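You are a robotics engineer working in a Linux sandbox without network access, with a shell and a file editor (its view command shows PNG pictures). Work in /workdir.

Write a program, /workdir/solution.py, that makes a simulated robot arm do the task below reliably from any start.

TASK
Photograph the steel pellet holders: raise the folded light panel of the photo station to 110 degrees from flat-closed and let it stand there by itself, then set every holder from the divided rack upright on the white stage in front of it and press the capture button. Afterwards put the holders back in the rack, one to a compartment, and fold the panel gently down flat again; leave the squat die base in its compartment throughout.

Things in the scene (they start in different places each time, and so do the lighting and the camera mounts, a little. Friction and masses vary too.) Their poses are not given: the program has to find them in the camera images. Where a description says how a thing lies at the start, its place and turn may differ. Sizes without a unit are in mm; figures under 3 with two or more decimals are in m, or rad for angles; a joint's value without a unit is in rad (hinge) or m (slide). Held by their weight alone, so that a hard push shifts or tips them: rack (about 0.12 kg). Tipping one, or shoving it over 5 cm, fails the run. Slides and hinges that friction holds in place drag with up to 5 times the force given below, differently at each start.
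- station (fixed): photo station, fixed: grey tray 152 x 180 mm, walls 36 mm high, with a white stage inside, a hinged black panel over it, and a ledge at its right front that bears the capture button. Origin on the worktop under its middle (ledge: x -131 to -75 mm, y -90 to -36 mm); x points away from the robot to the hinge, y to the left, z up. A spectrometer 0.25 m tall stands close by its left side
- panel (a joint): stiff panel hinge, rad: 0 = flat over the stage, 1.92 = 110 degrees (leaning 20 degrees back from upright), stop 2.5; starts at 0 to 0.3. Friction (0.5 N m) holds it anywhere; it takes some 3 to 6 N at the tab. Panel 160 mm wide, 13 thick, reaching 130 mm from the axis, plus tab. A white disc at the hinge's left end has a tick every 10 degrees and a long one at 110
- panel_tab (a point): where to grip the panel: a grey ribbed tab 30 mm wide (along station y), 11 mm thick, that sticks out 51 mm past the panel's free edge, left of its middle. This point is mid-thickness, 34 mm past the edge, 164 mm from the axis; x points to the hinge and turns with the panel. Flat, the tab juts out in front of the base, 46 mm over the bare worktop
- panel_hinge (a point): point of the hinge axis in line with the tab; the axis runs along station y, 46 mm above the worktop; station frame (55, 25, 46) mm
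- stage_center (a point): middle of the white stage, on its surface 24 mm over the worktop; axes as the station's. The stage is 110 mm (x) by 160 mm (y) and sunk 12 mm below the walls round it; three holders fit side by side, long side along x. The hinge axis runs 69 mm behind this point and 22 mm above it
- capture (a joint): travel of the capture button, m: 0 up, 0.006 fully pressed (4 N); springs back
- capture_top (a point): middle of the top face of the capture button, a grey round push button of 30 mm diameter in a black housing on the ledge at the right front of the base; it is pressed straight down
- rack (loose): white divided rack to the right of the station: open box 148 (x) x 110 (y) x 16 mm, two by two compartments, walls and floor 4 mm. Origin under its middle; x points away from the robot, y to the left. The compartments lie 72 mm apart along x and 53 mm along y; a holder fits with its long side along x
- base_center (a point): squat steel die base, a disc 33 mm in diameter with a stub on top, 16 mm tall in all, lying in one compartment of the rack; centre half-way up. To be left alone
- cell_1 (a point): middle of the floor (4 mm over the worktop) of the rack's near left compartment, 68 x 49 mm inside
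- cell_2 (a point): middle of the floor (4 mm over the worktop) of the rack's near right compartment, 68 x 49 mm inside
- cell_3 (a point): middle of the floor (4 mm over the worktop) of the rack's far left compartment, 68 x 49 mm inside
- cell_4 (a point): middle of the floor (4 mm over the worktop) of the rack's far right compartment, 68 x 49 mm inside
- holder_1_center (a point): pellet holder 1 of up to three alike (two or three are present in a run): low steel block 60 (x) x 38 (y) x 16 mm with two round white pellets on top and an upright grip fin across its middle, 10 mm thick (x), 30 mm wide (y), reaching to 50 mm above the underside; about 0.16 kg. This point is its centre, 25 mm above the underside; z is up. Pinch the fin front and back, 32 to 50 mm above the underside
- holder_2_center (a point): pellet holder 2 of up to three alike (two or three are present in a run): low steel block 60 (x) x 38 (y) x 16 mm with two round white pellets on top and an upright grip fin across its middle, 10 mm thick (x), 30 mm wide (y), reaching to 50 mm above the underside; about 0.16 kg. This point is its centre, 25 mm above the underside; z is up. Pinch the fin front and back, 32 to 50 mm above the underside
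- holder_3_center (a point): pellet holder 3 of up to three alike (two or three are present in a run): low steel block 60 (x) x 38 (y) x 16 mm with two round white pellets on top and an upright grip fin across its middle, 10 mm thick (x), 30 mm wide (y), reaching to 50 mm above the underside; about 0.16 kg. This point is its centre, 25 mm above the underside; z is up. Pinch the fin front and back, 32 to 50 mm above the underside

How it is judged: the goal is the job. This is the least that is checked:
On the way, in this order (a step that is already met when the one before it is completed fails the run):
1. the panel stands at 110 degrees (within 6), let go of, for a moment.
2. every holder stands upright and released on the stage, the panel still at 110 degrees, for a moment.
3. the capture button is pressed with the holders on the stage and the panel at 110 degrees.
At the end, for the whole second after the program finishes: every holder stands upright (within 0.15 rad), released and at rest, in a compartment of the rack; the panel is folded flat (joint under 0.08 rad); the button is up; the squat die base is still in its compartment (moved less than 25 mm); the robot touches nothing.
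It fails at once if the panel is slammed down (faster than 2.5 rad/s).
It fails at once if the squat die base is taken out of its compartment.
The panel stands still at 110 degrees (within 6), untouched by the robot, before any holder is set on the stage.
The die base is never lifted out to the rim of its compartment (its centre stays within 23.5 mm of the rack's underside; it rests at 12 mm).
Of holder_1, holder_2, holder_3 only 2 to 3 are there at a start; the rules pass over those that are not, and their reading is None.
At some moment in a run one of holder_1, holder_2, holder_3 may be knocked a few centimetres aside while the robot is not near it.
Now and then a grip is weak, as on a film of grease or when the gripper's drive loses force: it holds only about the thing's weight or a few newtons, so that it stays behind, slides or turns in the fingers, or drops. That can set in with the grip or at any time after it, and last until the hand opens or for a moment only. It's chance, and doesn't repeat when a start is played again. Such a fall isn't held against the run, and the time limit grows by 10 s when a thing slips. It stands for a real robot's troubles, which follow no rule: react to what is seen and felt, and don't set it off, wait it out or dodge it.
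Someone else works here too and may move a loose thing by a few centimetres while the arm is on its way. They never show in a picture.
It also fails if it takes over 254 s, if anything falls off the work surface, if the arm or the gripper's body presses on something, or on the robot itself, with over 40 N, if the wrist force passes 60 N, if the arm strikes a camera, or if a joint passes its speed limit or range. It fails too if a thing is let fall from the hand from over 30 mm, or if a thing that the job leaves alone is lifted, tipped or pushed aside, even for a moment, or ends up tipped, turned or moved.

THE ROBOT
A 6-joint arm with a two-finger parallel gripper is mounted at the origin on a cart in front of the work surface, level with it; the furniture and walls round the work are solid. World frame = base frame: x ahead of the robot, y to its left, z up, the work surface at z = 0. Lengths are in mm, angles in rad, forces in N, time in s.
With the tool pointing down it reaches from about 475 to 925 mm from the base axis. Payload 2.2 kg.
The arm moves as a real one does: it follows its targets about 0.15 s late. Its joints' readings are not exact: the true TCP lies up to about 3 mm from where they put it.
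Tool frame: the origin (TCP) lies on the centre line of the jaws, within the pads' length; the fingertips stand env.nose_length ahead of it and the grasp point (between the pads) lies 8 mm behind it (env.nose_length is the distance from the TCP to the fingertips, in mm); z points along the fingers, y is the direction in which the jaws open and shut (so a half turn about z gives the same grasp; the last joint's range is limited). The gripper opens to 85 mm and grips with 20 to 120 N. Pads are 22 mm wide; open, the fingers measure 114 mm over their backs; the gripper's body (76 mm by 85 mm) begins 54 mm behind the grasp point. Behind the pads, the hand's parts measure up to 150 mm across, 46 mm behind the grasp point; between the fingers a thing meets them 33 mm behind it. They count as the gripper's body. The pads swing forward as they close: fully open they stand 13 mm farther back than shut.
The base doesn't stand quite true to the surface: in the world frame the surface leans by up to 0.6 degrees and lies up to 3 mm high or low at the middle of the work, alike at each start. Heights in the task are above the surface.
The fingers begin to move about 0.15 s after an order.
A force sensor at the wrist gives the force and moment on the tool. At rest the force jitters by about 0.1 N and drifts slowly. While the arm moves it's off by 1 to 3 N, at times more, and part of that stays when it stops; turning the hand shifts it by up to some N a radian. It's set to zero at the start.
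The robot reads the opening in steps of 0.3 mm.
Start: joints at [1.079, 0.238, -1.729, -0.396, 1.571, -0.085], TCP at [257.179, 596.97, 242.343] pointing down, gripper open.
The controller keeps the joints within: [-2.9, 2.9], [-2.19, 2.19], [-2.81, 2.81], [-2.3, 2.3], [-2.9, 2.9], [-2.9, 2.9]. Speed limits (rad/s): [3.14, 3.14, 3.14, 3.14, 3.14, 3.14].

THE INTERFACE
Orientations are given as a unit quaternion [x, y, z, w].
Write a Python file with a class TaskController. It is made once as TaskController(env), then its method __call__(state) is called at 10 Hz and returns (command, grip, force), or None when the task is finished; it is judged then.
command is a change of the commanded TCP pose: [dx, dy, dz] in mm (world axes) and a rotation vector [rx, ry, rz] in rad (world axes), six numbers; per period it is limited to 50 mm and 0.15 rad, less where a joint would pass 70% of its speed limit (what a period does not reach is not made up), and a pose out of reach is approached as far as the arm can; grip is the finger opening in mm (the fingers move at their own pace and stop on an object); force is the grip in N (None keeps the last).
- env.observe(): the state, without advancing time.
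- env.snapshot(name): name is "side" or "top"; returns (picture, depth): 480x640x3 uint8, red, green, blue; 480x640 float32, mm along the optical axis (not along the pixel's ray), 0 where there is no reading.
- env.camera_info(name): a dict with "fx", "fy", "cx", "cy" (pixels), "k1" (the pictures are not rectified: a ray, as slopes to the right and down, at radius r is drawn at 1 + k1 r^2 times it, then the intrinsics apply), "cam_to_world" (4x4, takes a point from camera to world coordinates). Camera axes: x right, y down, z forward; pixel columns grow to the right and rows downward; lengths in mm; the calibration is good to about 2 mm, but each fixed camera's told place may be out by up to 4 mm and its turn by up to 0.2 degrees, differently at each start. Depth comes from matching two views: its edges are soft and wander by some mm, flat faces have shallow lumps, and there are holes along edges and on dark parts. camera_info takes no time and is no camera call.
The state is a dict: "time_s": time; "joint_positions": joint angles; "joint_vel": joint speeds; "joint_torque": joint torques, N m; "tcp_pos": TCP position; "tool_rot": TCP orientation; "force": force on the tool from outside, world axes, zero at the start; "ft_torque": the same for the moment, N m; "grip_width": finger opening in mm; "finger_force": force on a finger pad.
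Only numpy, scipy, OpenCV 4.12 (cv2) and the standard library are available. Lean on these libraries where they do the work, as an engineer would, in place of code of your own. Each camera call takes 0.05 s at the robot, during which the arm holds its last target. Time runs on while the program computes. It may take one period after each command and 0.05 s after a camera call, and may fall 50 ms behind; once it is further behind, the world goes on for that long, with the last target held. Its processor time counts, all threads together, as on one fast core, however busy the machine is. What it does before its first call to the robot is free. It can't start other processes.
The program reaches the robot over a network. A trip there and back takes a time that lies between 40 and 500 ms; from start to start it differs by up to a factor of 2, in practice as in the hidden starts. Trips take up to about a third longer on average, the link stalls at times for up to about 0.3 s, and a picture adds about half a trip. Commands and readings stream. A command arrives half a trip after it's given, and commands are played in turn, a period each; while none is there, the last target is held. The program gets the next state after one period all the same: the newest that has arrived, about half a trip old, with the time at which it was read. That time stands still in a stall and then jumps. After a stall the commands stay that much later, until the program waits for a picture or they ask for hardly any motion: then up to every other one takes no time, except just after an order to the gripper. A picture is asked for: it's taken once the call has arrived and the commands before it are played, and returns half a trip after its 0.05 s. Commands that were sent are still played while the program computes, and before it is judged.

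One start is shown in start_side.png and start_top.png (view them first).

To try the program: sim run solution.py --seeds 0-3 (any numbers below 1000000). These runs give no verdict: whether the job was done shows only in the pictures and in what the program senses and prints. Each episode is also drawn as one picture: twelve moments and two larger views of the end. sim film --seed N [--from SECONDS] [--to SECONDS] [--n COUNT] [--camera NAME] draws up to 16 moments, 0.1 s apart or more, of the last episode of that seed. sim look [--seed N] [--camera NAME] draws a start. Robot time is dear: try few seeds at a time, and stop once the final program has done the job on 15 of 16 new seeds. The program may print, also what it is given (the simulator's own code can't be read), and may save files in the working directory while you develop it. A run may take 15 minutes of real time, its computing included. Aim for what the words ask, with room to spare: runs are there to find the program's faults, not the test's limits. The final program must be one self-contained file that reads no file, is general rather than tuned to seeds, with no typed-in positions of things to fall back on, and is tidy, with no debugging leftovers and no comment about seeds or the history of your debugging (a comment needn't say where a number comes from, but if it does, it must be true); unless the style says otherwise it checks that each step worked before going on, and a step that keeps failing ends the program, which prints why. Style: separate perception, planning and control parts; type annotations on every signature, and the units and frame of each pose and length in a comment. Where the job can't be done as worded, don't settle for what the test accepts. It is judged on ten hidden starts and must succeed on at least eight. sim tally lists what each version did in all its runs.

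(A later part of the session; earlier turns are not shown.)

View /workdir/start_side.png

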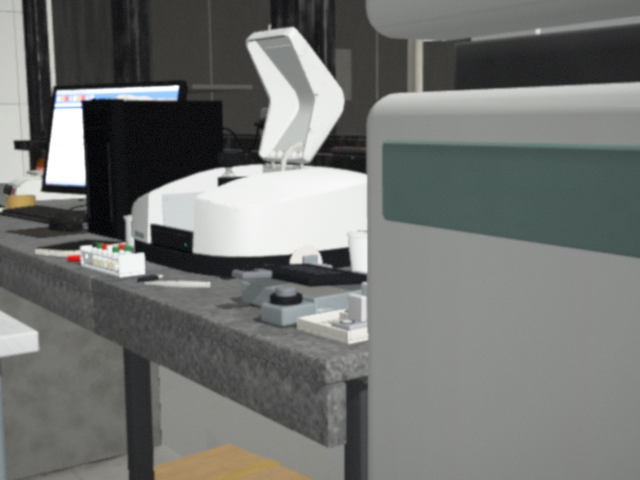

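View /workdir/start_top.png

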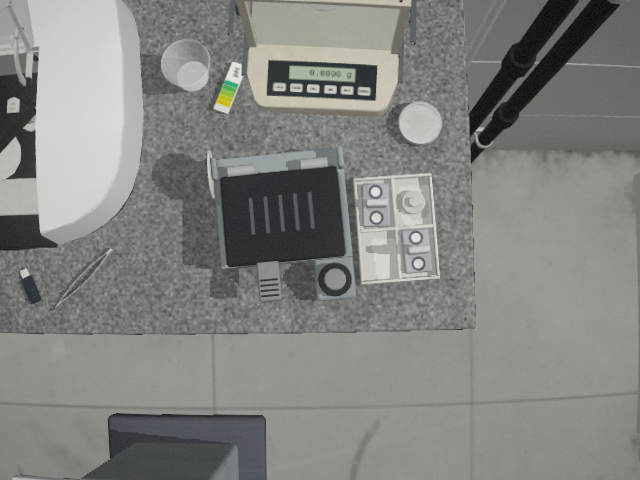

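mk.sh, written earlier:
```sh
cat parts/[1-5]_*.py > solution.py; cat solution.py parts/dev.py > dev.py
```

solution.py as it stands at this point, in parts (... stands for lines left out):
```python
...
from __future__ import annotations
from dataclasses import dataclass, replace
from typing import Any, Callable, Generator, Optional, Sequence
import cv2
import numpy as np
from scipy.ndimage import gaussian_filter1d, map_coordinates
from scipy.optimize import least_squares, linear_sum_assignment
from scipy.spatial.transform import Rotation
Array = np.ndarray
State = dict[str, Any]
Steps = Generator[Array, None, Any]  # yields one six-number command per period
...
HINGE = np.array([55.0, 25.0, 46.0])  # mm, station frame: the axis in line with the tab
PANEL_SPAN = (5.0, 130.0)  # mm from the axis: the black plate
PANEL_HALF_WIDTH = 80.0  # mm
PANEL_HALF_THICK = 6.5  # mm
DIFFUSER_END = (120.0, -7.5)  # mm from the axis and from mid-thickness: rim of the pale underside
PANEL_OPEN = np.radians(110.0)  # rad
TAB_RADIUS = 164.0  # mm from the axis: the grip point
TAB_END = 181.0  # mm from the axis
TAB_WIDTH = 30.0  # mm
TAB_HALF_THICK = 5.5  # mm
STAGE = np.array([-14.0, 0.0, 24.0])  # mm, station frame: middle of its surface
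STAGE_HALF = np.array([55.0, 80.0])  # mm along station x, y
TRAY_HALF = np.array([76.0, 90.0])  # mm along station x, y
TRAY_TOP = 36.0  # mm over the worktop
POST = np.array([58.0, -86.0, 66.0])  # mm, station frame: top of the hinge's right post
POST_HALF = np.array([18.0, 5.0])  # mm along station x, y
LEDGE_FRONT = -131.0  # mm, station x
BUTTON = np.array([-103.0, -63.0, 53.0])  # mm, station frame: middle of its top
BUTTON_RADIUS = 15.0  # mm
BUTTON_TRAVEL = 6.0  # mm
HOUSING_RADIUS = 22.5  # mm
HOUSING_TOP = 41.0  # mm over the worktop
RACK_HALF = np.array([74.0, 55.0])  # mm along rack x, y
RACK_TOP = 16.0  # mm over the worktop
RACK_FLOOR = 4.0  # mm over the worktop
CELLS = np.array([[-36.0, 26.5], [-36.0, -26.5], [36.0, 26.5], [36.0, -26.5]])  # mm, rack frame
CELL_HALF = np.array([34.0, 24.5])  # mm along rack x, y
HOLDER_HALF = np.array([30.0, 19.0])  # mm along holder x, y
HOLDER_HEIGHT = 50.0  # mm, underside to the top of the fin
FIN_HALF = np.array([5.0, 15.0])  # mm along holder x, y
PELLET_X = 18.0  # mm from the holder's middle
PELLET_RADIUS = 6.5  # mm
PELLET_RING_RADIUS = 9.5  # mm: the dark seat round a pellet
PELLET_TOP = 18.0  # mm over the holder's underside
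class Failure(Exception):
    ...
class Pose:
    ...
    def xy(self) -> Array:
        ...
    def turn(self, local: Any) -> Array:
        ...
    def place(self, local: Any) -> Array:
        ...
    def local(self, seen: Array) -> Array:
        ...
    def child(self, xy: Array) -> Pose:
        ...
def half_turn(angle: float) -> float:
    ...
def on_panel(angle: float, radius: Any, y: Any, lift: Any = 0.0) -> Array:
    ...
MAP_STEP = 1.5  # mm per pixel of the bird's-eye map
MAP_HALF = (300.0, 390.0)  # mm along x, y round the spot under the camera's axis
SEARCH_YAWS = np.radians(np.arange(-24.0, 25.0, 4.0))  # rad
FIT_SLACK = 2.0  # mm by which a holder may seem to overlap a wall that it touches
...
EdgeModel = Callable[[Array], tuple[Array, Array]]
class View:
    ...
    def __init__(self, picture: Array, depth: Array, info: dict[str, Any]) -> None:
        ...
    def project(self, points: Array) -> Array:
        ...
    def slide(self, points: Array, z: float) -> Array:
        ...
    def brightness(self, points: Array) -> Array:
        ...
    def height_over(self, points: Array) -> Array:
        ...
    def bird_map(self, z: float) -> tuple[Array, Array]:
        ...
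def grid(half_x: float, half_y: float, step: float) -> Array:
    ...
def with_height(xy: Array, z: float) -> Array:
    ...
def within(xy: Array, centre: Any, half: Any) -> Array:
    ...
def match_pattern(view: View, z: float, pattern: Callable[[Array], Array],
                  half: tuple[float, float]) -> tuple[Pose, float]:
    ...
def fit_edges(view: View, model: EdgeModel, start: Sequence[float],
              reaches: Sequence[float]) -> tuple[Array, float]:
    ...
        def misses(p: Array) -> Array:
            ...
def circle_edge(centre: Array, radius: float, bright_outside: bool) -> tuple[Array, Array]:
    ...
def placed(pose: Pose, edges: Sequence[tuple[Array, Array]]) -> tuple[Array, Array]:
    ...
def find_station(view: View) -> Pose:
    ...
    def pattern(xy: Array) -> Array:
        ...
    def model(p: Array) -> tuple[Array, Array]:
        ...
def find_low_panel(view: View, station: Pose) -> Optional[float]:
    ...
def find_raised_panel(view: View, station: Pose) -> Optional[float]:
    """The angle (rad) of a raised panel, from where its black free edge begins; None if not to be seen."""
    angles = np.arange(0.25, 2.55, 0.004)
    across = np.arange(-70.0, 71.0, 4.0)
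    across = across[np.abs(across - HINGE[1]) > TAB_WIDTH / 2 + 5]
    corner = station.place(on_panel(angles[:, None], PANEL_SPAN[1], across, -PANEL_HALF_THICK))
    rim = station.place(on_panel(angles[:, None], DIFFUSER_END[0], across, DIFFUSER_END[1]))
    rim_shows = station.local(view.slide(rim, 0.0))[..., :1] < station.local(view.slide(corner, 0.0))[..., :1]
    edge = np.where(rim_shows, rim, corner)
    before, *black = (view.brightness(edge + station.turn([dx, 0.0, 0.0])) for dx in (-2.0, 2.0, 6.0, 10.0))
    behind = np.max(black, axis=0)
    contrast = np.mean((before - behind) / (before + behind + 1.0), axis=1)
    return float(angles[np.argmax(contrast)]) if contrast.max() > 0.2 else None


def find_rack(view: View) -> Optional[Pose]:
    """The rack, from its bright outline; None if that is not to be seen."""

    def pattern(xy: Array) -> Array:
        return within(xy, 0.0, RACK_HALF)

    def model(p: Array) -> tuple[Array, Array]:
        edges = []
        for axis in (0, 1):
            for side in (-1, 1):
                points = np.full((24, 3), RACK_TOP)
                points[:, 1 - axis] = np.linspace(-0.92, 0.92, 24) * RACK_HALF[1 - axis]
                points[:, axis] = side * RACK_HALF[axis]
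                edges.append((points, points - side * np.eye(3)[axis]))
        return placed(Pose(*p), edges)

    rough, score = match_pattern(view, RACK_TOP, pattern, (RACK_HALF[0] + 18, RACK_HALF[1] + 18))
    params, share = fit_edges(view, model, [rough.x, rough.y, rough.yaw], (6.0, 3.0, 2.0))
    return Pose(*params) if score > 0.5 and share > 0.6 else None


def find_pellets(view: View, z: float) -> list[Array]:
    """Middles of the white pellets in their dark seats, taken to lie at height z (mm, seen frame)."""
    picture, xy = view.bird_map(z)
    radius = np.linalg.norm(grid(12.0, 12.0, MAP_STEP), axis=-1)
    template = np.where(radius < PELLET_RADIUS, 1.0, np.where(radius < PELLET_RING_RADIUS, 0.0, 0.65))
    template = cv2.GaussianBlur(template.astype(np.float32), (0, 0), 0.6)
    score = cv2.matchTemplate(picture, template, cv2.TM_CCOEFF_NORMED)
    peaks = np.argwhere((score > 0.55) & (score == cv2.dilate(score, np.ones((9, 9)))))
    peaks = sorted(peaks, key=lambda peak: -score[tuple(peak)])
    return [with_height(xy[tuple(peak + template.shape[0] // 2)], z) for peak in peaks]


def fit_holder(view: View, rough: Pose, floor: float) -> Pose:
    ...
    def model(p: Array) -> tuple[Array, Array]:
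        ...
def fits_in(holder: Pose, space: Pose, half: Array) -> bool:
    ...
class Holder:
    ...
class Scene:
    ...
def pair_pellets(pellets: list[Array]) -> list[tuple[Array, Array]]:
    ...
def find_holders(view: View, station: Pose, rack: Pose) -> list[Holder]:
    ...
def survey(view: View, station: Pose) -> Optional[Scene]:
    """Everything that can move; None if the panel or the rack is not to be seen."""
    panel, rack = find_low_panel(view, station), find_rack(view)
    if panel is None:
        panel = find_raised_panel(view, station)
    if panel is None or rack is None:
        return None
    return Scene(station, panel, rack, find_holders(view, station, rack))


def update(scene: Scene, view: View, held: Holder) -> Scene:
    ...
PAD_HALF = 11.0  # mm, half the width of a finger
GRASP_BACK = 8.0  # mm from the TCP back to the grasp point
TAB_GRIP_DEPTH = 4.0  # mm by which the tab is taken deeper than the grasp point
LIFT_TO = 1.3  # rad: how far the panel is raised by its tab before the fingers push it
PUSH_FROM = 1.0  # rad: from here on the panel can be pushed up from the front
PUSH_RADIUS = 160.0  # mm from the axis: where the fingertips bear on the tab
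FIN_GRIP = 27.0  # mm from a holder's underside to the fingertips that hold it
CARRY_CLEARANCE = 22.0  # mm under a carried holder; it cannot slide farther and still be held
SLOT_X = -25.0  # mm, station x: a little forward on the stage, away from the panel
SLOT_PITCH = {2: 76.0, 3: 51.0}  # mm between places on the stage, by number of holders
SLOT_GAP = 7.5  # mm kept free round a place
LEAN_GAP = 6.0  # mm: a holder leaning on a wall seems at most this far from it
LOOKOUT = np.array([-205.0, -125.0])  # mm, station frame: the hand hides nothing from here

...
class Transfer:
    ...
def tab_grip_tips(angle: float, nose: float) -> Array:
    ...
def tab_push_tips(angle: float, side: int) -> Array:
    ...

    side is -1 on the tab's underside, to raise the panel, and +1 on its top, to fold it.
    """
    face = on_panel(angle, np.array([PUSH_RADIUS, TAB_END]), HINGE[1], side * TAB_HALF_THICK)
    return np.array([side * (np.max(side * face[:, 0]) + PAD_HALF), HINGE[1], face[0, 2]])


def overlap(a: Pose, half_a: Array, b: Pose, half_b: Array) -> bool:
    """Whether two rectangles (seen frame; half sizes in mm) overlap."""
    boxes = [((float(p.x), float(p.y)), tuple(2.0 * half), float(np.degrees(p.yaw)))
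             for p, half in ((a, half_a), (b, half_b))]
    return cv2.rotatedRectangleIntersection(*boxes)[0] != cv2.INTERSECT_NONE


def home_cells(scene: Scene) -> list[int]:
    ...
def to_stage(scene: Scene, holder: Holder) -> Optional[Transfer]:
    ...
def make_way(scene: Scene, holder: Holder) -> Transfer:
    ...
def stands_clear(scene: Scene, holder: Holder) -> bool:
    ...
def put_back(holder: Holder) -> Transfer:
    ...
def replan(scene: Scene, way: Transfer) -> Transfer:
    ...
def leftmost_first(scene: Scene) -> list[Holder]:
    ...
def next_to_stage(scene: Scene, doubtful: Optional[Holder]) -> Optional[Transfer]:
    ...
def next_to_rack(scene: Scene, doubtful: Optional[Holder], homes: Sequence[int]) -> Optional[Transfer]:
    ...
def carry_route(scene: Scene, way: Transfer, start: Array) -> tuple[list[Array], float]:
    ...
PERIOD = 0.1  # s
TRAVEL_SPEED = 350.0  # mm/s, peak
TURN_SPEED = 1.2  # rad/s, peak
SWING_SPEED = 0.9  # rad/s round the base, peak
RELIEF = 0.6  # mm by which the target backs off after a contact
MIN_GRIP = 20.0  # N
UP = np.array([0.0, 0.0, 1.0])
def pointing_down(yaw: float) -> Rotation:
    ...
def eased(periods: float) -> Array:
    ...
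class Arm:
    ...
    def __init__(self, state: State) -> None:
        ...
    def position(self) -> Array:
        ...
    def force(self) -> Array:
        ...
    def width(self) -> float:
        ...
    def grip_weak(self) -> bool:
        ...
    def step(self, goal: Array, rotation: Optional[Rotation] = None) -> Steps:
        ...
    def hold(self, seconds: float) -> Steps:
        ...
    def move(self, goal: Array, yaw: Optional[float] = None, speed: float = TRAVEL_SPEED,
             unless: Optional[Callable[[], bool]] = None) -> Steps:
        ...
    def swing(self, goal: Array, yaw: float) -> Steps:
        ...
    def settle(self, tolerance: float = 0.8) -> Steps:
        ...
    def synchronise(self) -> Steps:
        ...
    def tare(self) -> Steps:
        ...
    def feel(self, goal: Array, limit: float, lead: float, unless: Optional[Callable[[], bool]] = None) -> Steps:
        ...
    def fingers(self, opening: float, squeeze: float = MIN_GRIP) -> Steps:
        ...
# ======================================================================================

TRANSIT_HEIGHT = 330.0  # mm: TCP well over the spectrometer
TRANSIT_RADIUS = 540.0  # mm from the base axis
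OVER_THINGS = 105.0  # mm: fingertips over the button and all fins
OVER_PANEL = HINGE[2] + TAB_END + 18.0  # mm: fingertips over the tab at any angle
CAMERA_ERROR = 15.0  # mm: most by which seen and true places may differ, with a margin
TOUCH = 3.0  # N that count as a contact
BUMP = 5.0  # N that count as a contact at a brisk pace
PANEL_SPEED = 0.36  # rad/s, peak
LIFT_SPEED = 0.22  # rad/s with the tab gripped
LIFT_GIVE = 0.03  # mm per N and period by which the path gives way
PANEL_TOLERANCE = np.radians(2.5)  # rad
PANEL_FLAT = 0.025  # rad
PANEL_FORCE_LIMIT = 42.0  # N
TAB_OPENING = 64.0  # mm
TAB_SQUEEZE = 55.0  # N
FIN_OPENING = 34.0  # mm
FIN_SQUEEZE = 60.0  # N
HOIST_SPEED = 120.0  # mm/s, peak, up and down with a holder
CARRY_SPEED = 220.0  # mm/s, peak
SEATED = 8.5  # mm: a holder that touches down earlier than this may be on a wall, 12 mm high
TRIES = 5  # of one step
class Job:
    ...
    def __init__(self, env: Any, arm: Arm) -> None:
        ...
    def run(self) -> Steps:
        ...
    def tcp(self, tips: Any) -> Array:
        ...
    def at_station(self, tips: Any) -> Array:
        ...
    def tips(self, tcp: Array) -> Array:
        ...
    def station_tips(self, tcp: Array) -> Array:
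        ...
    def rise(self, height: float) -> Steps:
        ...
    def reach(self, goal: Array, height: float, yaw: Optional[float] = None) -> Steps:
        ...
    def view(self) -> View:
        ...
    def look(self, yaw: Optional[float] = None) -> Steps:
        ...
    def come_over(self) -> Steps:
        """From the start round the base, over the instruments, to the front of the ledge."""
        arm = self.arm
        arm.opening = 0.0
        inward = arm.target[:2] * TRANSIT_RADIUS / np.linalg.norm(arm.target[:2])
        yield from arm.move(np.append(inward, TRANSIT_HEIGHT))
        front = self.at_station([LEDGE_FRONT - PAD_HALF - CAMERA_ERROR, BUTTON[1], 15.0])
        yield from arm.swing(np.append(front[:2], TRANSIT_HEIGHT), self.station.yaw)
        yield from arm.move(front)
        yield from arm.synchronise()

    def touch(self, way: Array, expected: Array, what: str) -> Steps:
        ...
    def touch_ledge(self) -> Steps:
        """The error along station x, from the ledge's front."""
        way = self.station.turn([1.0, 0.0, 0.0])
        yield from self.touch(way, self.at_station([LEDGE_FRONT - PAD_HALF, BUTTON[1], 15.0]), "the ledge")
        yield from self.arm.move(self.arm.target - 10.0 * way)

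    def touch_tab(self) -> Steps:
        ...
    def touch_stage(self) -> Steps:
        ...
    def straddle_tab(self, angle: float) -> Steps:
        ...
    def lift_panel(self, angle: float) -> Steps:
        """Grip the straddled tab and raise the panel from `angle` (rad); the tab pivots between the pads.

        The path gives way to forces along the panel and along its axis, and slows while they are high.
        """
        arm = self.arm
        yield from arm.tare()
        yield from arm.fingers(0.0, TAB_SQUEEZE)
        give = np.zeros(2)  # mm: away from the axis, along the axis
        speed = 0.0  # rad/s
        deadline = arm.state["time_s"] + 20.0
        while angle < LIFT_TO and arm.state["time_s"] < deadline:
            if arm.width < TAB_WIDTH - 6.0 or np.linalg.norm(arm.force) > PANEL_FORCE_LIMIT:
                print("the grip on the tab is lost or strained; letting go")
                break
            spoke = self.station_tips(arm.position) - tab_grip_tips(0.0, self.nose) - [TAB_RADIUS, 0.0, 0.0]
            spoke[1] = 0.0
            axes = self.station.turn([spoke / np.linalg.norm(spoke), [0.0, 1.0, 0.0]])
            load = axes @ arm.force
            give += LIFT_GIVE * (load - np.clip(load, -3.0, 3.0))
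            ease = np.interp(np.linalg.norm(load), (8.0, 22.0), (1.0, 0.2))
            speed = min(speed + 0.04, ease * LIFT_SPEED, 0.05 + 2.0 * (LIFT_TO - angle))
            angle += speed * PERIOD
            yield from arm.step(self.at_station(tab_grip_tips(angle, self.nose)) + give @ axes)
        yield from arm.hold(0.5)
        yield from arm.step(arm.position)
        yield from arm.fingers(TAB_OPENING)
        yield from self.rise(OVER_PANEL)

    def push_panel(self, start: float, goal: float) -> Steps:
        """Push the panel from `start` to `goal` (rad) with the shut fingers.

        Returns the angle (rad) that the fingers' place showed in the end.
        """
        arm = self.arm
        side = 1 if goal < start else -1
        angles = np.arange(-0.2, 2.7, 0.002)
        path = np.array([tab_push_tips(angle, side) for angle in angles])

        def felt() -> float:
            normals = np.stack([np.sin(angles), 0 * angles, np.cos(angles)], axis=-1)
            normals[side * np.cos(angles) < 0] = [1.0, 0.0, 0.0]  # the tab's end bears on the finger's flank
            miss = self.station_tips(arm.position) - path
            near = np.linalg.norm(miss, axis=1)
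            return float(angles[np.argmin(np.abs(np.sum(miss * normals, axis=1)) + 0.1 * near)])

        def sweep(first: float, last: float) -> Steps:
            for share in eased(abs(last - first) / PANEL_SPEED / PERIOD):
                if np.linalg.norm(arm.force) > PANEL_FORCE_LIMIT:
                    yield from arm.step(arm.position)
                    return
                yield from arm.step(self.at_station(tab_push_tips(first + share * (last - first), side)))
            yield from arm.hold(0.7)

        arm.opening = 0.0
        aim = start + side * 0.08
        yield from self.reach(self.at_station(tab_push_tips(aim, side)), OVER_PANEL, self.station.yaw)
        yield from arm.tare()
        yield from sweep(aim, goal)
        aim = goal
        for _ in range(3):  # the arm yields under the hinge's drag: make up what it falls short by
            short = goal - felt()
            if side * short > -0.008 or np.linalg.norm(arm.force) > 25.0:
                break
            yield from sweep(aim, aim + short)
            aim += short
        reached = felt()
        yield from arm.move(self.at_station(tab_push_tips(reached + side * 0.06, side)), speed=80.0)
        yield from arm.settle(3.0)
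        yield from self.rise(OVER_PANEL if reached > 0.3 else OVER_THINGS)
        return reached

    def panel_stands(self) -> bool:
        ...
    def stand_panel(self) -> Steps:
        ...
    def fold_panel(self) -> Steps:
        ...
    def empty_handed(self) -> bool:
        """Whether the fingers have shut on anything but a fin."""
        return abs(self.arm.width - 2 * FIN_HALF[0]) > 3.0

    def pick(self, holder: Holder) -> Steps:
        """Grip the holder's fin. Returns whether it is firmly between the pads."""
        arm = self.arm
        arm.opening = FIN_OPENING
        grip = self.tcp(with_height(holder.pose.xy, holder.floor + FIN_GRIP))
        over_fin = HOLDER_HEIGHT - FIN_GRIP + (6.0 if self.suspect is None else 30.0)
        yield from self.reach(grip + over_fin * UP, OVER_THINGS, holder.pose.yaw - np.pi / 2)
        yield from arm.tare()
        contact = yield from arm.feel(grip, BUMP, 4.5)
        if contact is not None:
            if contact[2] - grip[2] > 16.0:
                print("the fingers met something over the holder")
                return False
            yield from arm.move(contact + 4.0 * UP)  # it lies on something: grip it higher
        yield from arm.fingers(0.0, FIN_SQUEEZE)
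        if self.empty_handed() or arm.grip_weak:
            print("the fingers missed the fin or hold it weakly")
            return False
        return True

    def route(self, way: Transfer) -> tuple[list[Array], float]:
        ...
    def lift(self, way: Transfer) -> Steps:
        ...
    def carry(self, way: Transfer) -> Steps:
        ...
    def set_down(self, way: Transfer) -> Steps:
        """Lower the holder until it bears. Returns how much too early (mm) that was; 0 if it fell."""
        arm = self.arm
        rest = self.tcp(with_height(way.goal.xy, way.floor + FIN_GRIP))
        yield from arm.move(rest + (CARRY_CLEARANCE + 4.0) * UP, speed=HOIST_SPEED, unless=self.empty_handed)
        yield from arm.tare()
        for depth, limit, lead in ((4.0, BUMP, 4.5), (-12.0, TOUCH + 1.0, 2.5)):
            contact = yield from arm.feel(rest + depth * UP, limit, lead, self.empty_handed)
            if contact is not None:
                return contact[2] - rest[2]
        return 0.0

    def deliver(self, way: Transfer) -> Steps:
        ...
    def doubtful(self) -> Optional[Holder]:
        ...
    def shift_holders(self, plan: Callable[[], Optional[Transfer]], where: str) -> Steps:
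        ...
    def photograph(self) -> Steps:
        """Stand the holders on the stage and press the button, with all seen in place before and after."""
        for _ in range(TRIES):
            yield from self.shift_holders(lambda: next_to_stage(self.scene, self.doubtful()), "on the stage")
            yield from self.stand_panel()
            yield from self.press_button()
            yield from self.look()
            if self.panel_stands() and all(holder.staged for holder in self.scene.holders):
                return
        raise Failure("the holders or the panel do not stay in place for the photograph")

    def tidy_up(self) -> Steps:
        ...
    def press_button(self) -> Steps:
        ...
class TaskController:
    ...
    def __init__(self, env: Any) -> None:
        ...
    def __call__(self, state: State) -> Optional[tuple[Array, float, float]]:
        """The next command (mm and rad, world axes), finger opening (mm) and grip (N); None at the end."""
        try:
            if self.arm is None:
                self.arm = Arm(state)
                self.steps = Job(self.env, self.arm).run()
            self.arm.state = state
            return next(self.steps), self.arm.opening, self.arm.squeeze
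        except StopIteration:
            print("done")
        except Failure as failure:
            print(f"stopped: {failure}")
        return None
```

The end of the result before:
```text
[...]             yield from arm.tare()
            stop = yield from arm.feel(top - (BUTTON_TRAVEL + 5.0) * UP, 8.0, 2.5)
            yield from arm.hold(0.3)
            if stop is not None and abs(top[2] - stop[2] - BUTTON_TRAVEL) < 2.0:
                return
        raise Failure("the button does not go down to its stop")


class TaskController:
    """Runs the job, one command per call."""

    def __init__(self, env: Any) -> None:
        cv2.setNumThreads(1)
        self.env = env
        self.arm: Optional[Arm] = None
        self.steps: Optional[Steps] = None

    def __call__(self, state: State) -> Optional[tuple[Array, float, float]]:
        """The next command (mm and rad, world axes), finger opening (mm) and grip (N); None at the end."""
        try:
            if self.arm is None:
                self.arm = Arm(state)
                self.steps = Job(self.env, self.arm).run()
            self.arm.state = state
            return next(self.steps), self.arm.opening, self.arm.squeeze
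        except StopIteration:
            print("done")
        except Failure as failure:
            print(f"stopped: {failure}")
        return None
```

```bash
cd /workdir; python3 - <<'E'
def sub(f,a,b):
    s=open(f).read(); assert a in s,a; open(f,'w').write(s.replace(a,b))
f='parts/2_perc.py'
sub(f,"    panel, rack = find_low_panel(view, station), find_rack(view)\n    if panel is None:\n        panel = find_raised_panel(view, station)\n","    panel, rack = find_panel(view, station), find_rack(view)\n")
sub(f,"contrast.max() > 0.2 else","contrast.max() > 0.25 else")
sub(f,"score > 0.55)","score > 0.57)")
sub(f,"def find_rack(",'''def find_panel(view: View, station: Pose) -> Optional[float]:
    """The panel's angle (rad). Near flat its edge hardly moves and it may glare, so depth tells there."""
    raised = find_raised_panel(view, station)
    low = find_low_panel(view, station) if raised is None or raised < 0.45 else None
    return raised if low is None else low


def find_rack(''')
f='parts/3_plan.py'
sub(f,"it cannot slide farther and still be held","about as far as it can slide and still be held")
sub(f,"def overlap(",'''def pushed_angle(tips: Array, side: int) -> float:
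    """The panel's angle (rad) when the fingertips at `tips` (mm, station frame) bear on that side of the tab."""
    angles = np.arange(-0.2, 2.7, 0.002)
    misses = tips - np.array([tab_push_tips(angle, side) for angle in angles])
    normals = np.stack([np.sin(angles), 0 * angles, np.cos(angles)], axis=-1)
    normals[side * np.cos(angles) < 0] = [1.0, 0.0, 0.0]  # here the tab's end bears on the fingers' flank
    gaps = np.abs(np.sum(misses * normals, axis=1))
    return float(angles[np.argmin(gaps + 0.1 * np.linalg.norm(misses, axis=1))])


def overlap(''')
f='parts/5_task.py'
s=open(f).read()
a=s.index("        angles = np.arange(-0.2"); b=s.index("        def sweep")
s=s[:a]+"\n"+s[b:]
s=s.replace("goal - felt()","goal - pushed_angle(self.station_tips(arm.position), side)").replace("reached = felt()","reached = pushed_angle(self.station_tips(arm.position), side)")
s=s.replace("        def sweep(first: float, last: float) -> Steps:\n","        def sweep(first: float, last: float) -> Steps:\n            \"\"\"Follow the tab's arc between two angles (rad), giving up if it takes too much force.\"\"\"\n")
s=s.replace("self.at_station([LEDGE_FRONT - PAD_HALF - CAMERA_ERROR, BUTTON[1], 15.0])","self.at_station(AT_LEDGE - [CAMERA_ERROR, 0.0, 0.0])").replace("self.at_station([LEDGE_FRONT - PAD_HALF, BUTTON[1], 15.0])","self.at_station(AT_LEDGE)")
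s=s.replace("TOUCH = 3.0","AT_LEDGE = np.array([LEDGE_FRONT - PAD_HALF, BUTTON[1], 15.0])  # mm, station frame: fingertips on its front\nTOUCH = 3.0")
s=s.replace("        for depth, limit, lead in ((4.0, BUMP, 4.5), (-12.0, TOUCH + 1.0, 2.5)):\n            contact = yield from arm.feel(rest + depth * UP,","        for above, limit, lead in ((4.0, BUMP, 4.5), (-12.0, TOUCH + 1.0, 2.5)):  # mm, N, mm: brisk, then slow\n            contact = yield from arm.feel(rest + above * UP,")
s=s.replace("(6.0 if self.suspect is None else 30.0)","(6.0 if self.suspect is None else 30.0)  # mm")
s=s.replace("- [TAB_RADIUS, 0.0, 0.0]\n            spoke[1] = 0.0","- [TAB_RADIUS, 0.0, 0.0]\n            spoke[1] = 0.0  # mm, station axes: from the hinge axis to the gripped point")
s=s.replace('''for holder in self.scene.holders):
                return
''','''for holder in self.scene.holders):
                print(f"photographed {len(self.homes)} holders, panel at {np.degrees(self.scene.panel):.1f} degrees")
                return
''')
s=s.replace('print("done")','print("done: the holders are in the rack and the panel is flat")')
s=s.replace('"""Whether the fingers have shut on anything but a fin."""','"""Whether the shut fingers are not a fin\'s thickness apart."""')
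open(f,'w').write(s)
E
sh mk.sh; awk 'length>120' solution.py; md5sum solution.py; sim run solution.py --seeds 100-105
```

```text
d8e4c82814cb5b734cbc842cf8722ef9  solution.py
seed 100: ran (177.22 s, 2.22 s of it while the program computed)
  peaks (forces smoothed over 0.04 s; joint_speed as a share of its limit): {'wrist_N': 25.8, 'joint_speed': 0.46}; upsets: ['holder_3 knocked at 10.5 s']
  printed:
    the grip has gone weak; putting the holder down to grip it anew
    photographed 3 holders, panel at 110.1 degrees
    the grip has gone weak; putting the holder down to grip it anew
    done: the holders are in the rack and the panel is flat
seed 101: ran (130.61 s, 1.8 s of it while the program computed)
  peaks (forces smoothed over 0.04 s; joint_speed as a share of its limit): {'wrist_N': 36.71, 'joint_speed': 0.47}; upsets: ['holder_1 knocked at 24.4 s']
  printed:
    photographed 2 holders, panel at 109.7 degrees
    done: the holders are in the rack and the panel is flat
seed 102: ran (123.68 s, 1.81 s of it while the program computed)
  peaks (forces smoothed over 0.04 s; joint_speed as a share of its limit): {'wrist_N': 27.91, 'joint_speed': 0.47}; upsets: ['holder_3 knocked at 8.7 s']
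  printed:
    photographed 2 holders, panel at 110.1 degrees
    done: the holders are in the rack and the panel is flat
seed 103: ran (124.1 s, 1.81 s of it while the program computed)
  peaks (forces smoothed over 0.04 s; joint_speed as a share of its limit): {'wrist_N': 40.59, 'joint_speed': 0.46}; upsets: ['holder_3 knocked at 18.8 s']
  printed:
    photographed 2 holders, panel at 110.1 degrees
    done: the holders are in the rack and the panel is flat
seed 104: ran (125.56 s, 1.98 s of it while the program computed)
  peaks (forces smoothed over 0.04 s; joint_speed as a share of its limit): {'wrist_N': 32.32, 'joint_speed': 0.47}; upsets: ['holder_2 knocked at 23.3 s']
  printed:
    photographed 2 holders, panel at 109.7 degrees
    done: the holders are in the rack and the panel is flat
seed 105: ran (150.76 s, 3.13 s of it while the program computed)
  peaks (forces smoothed over 0.04 s; joint_speed as a share of its limit): {'wrist_N': 47.64, 'joint_speed': 0.46}; upsets: ['holder_2 knocked at 23.4 s']
  printed:
    photographed 3 holders, panel at 110.6 degrees
    done: the holders are in the rack and the panel is flat
seed 100 drawn, picture: /workdir/pics/film_26_100.png
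seed 101 drawn, picture: /workdir/pics/film_26_101.png
seed 102 drawn, picture: /workdir/pics/film_26_102.png
seed 103 drawn, picture: /workdir/pics/film_26_103.png
seed 104 drawn, picture: /workdir/pics/film_26_104.png
seed 105 drawn, picture: /workdir/pics/film_26_105.png
6 run
```

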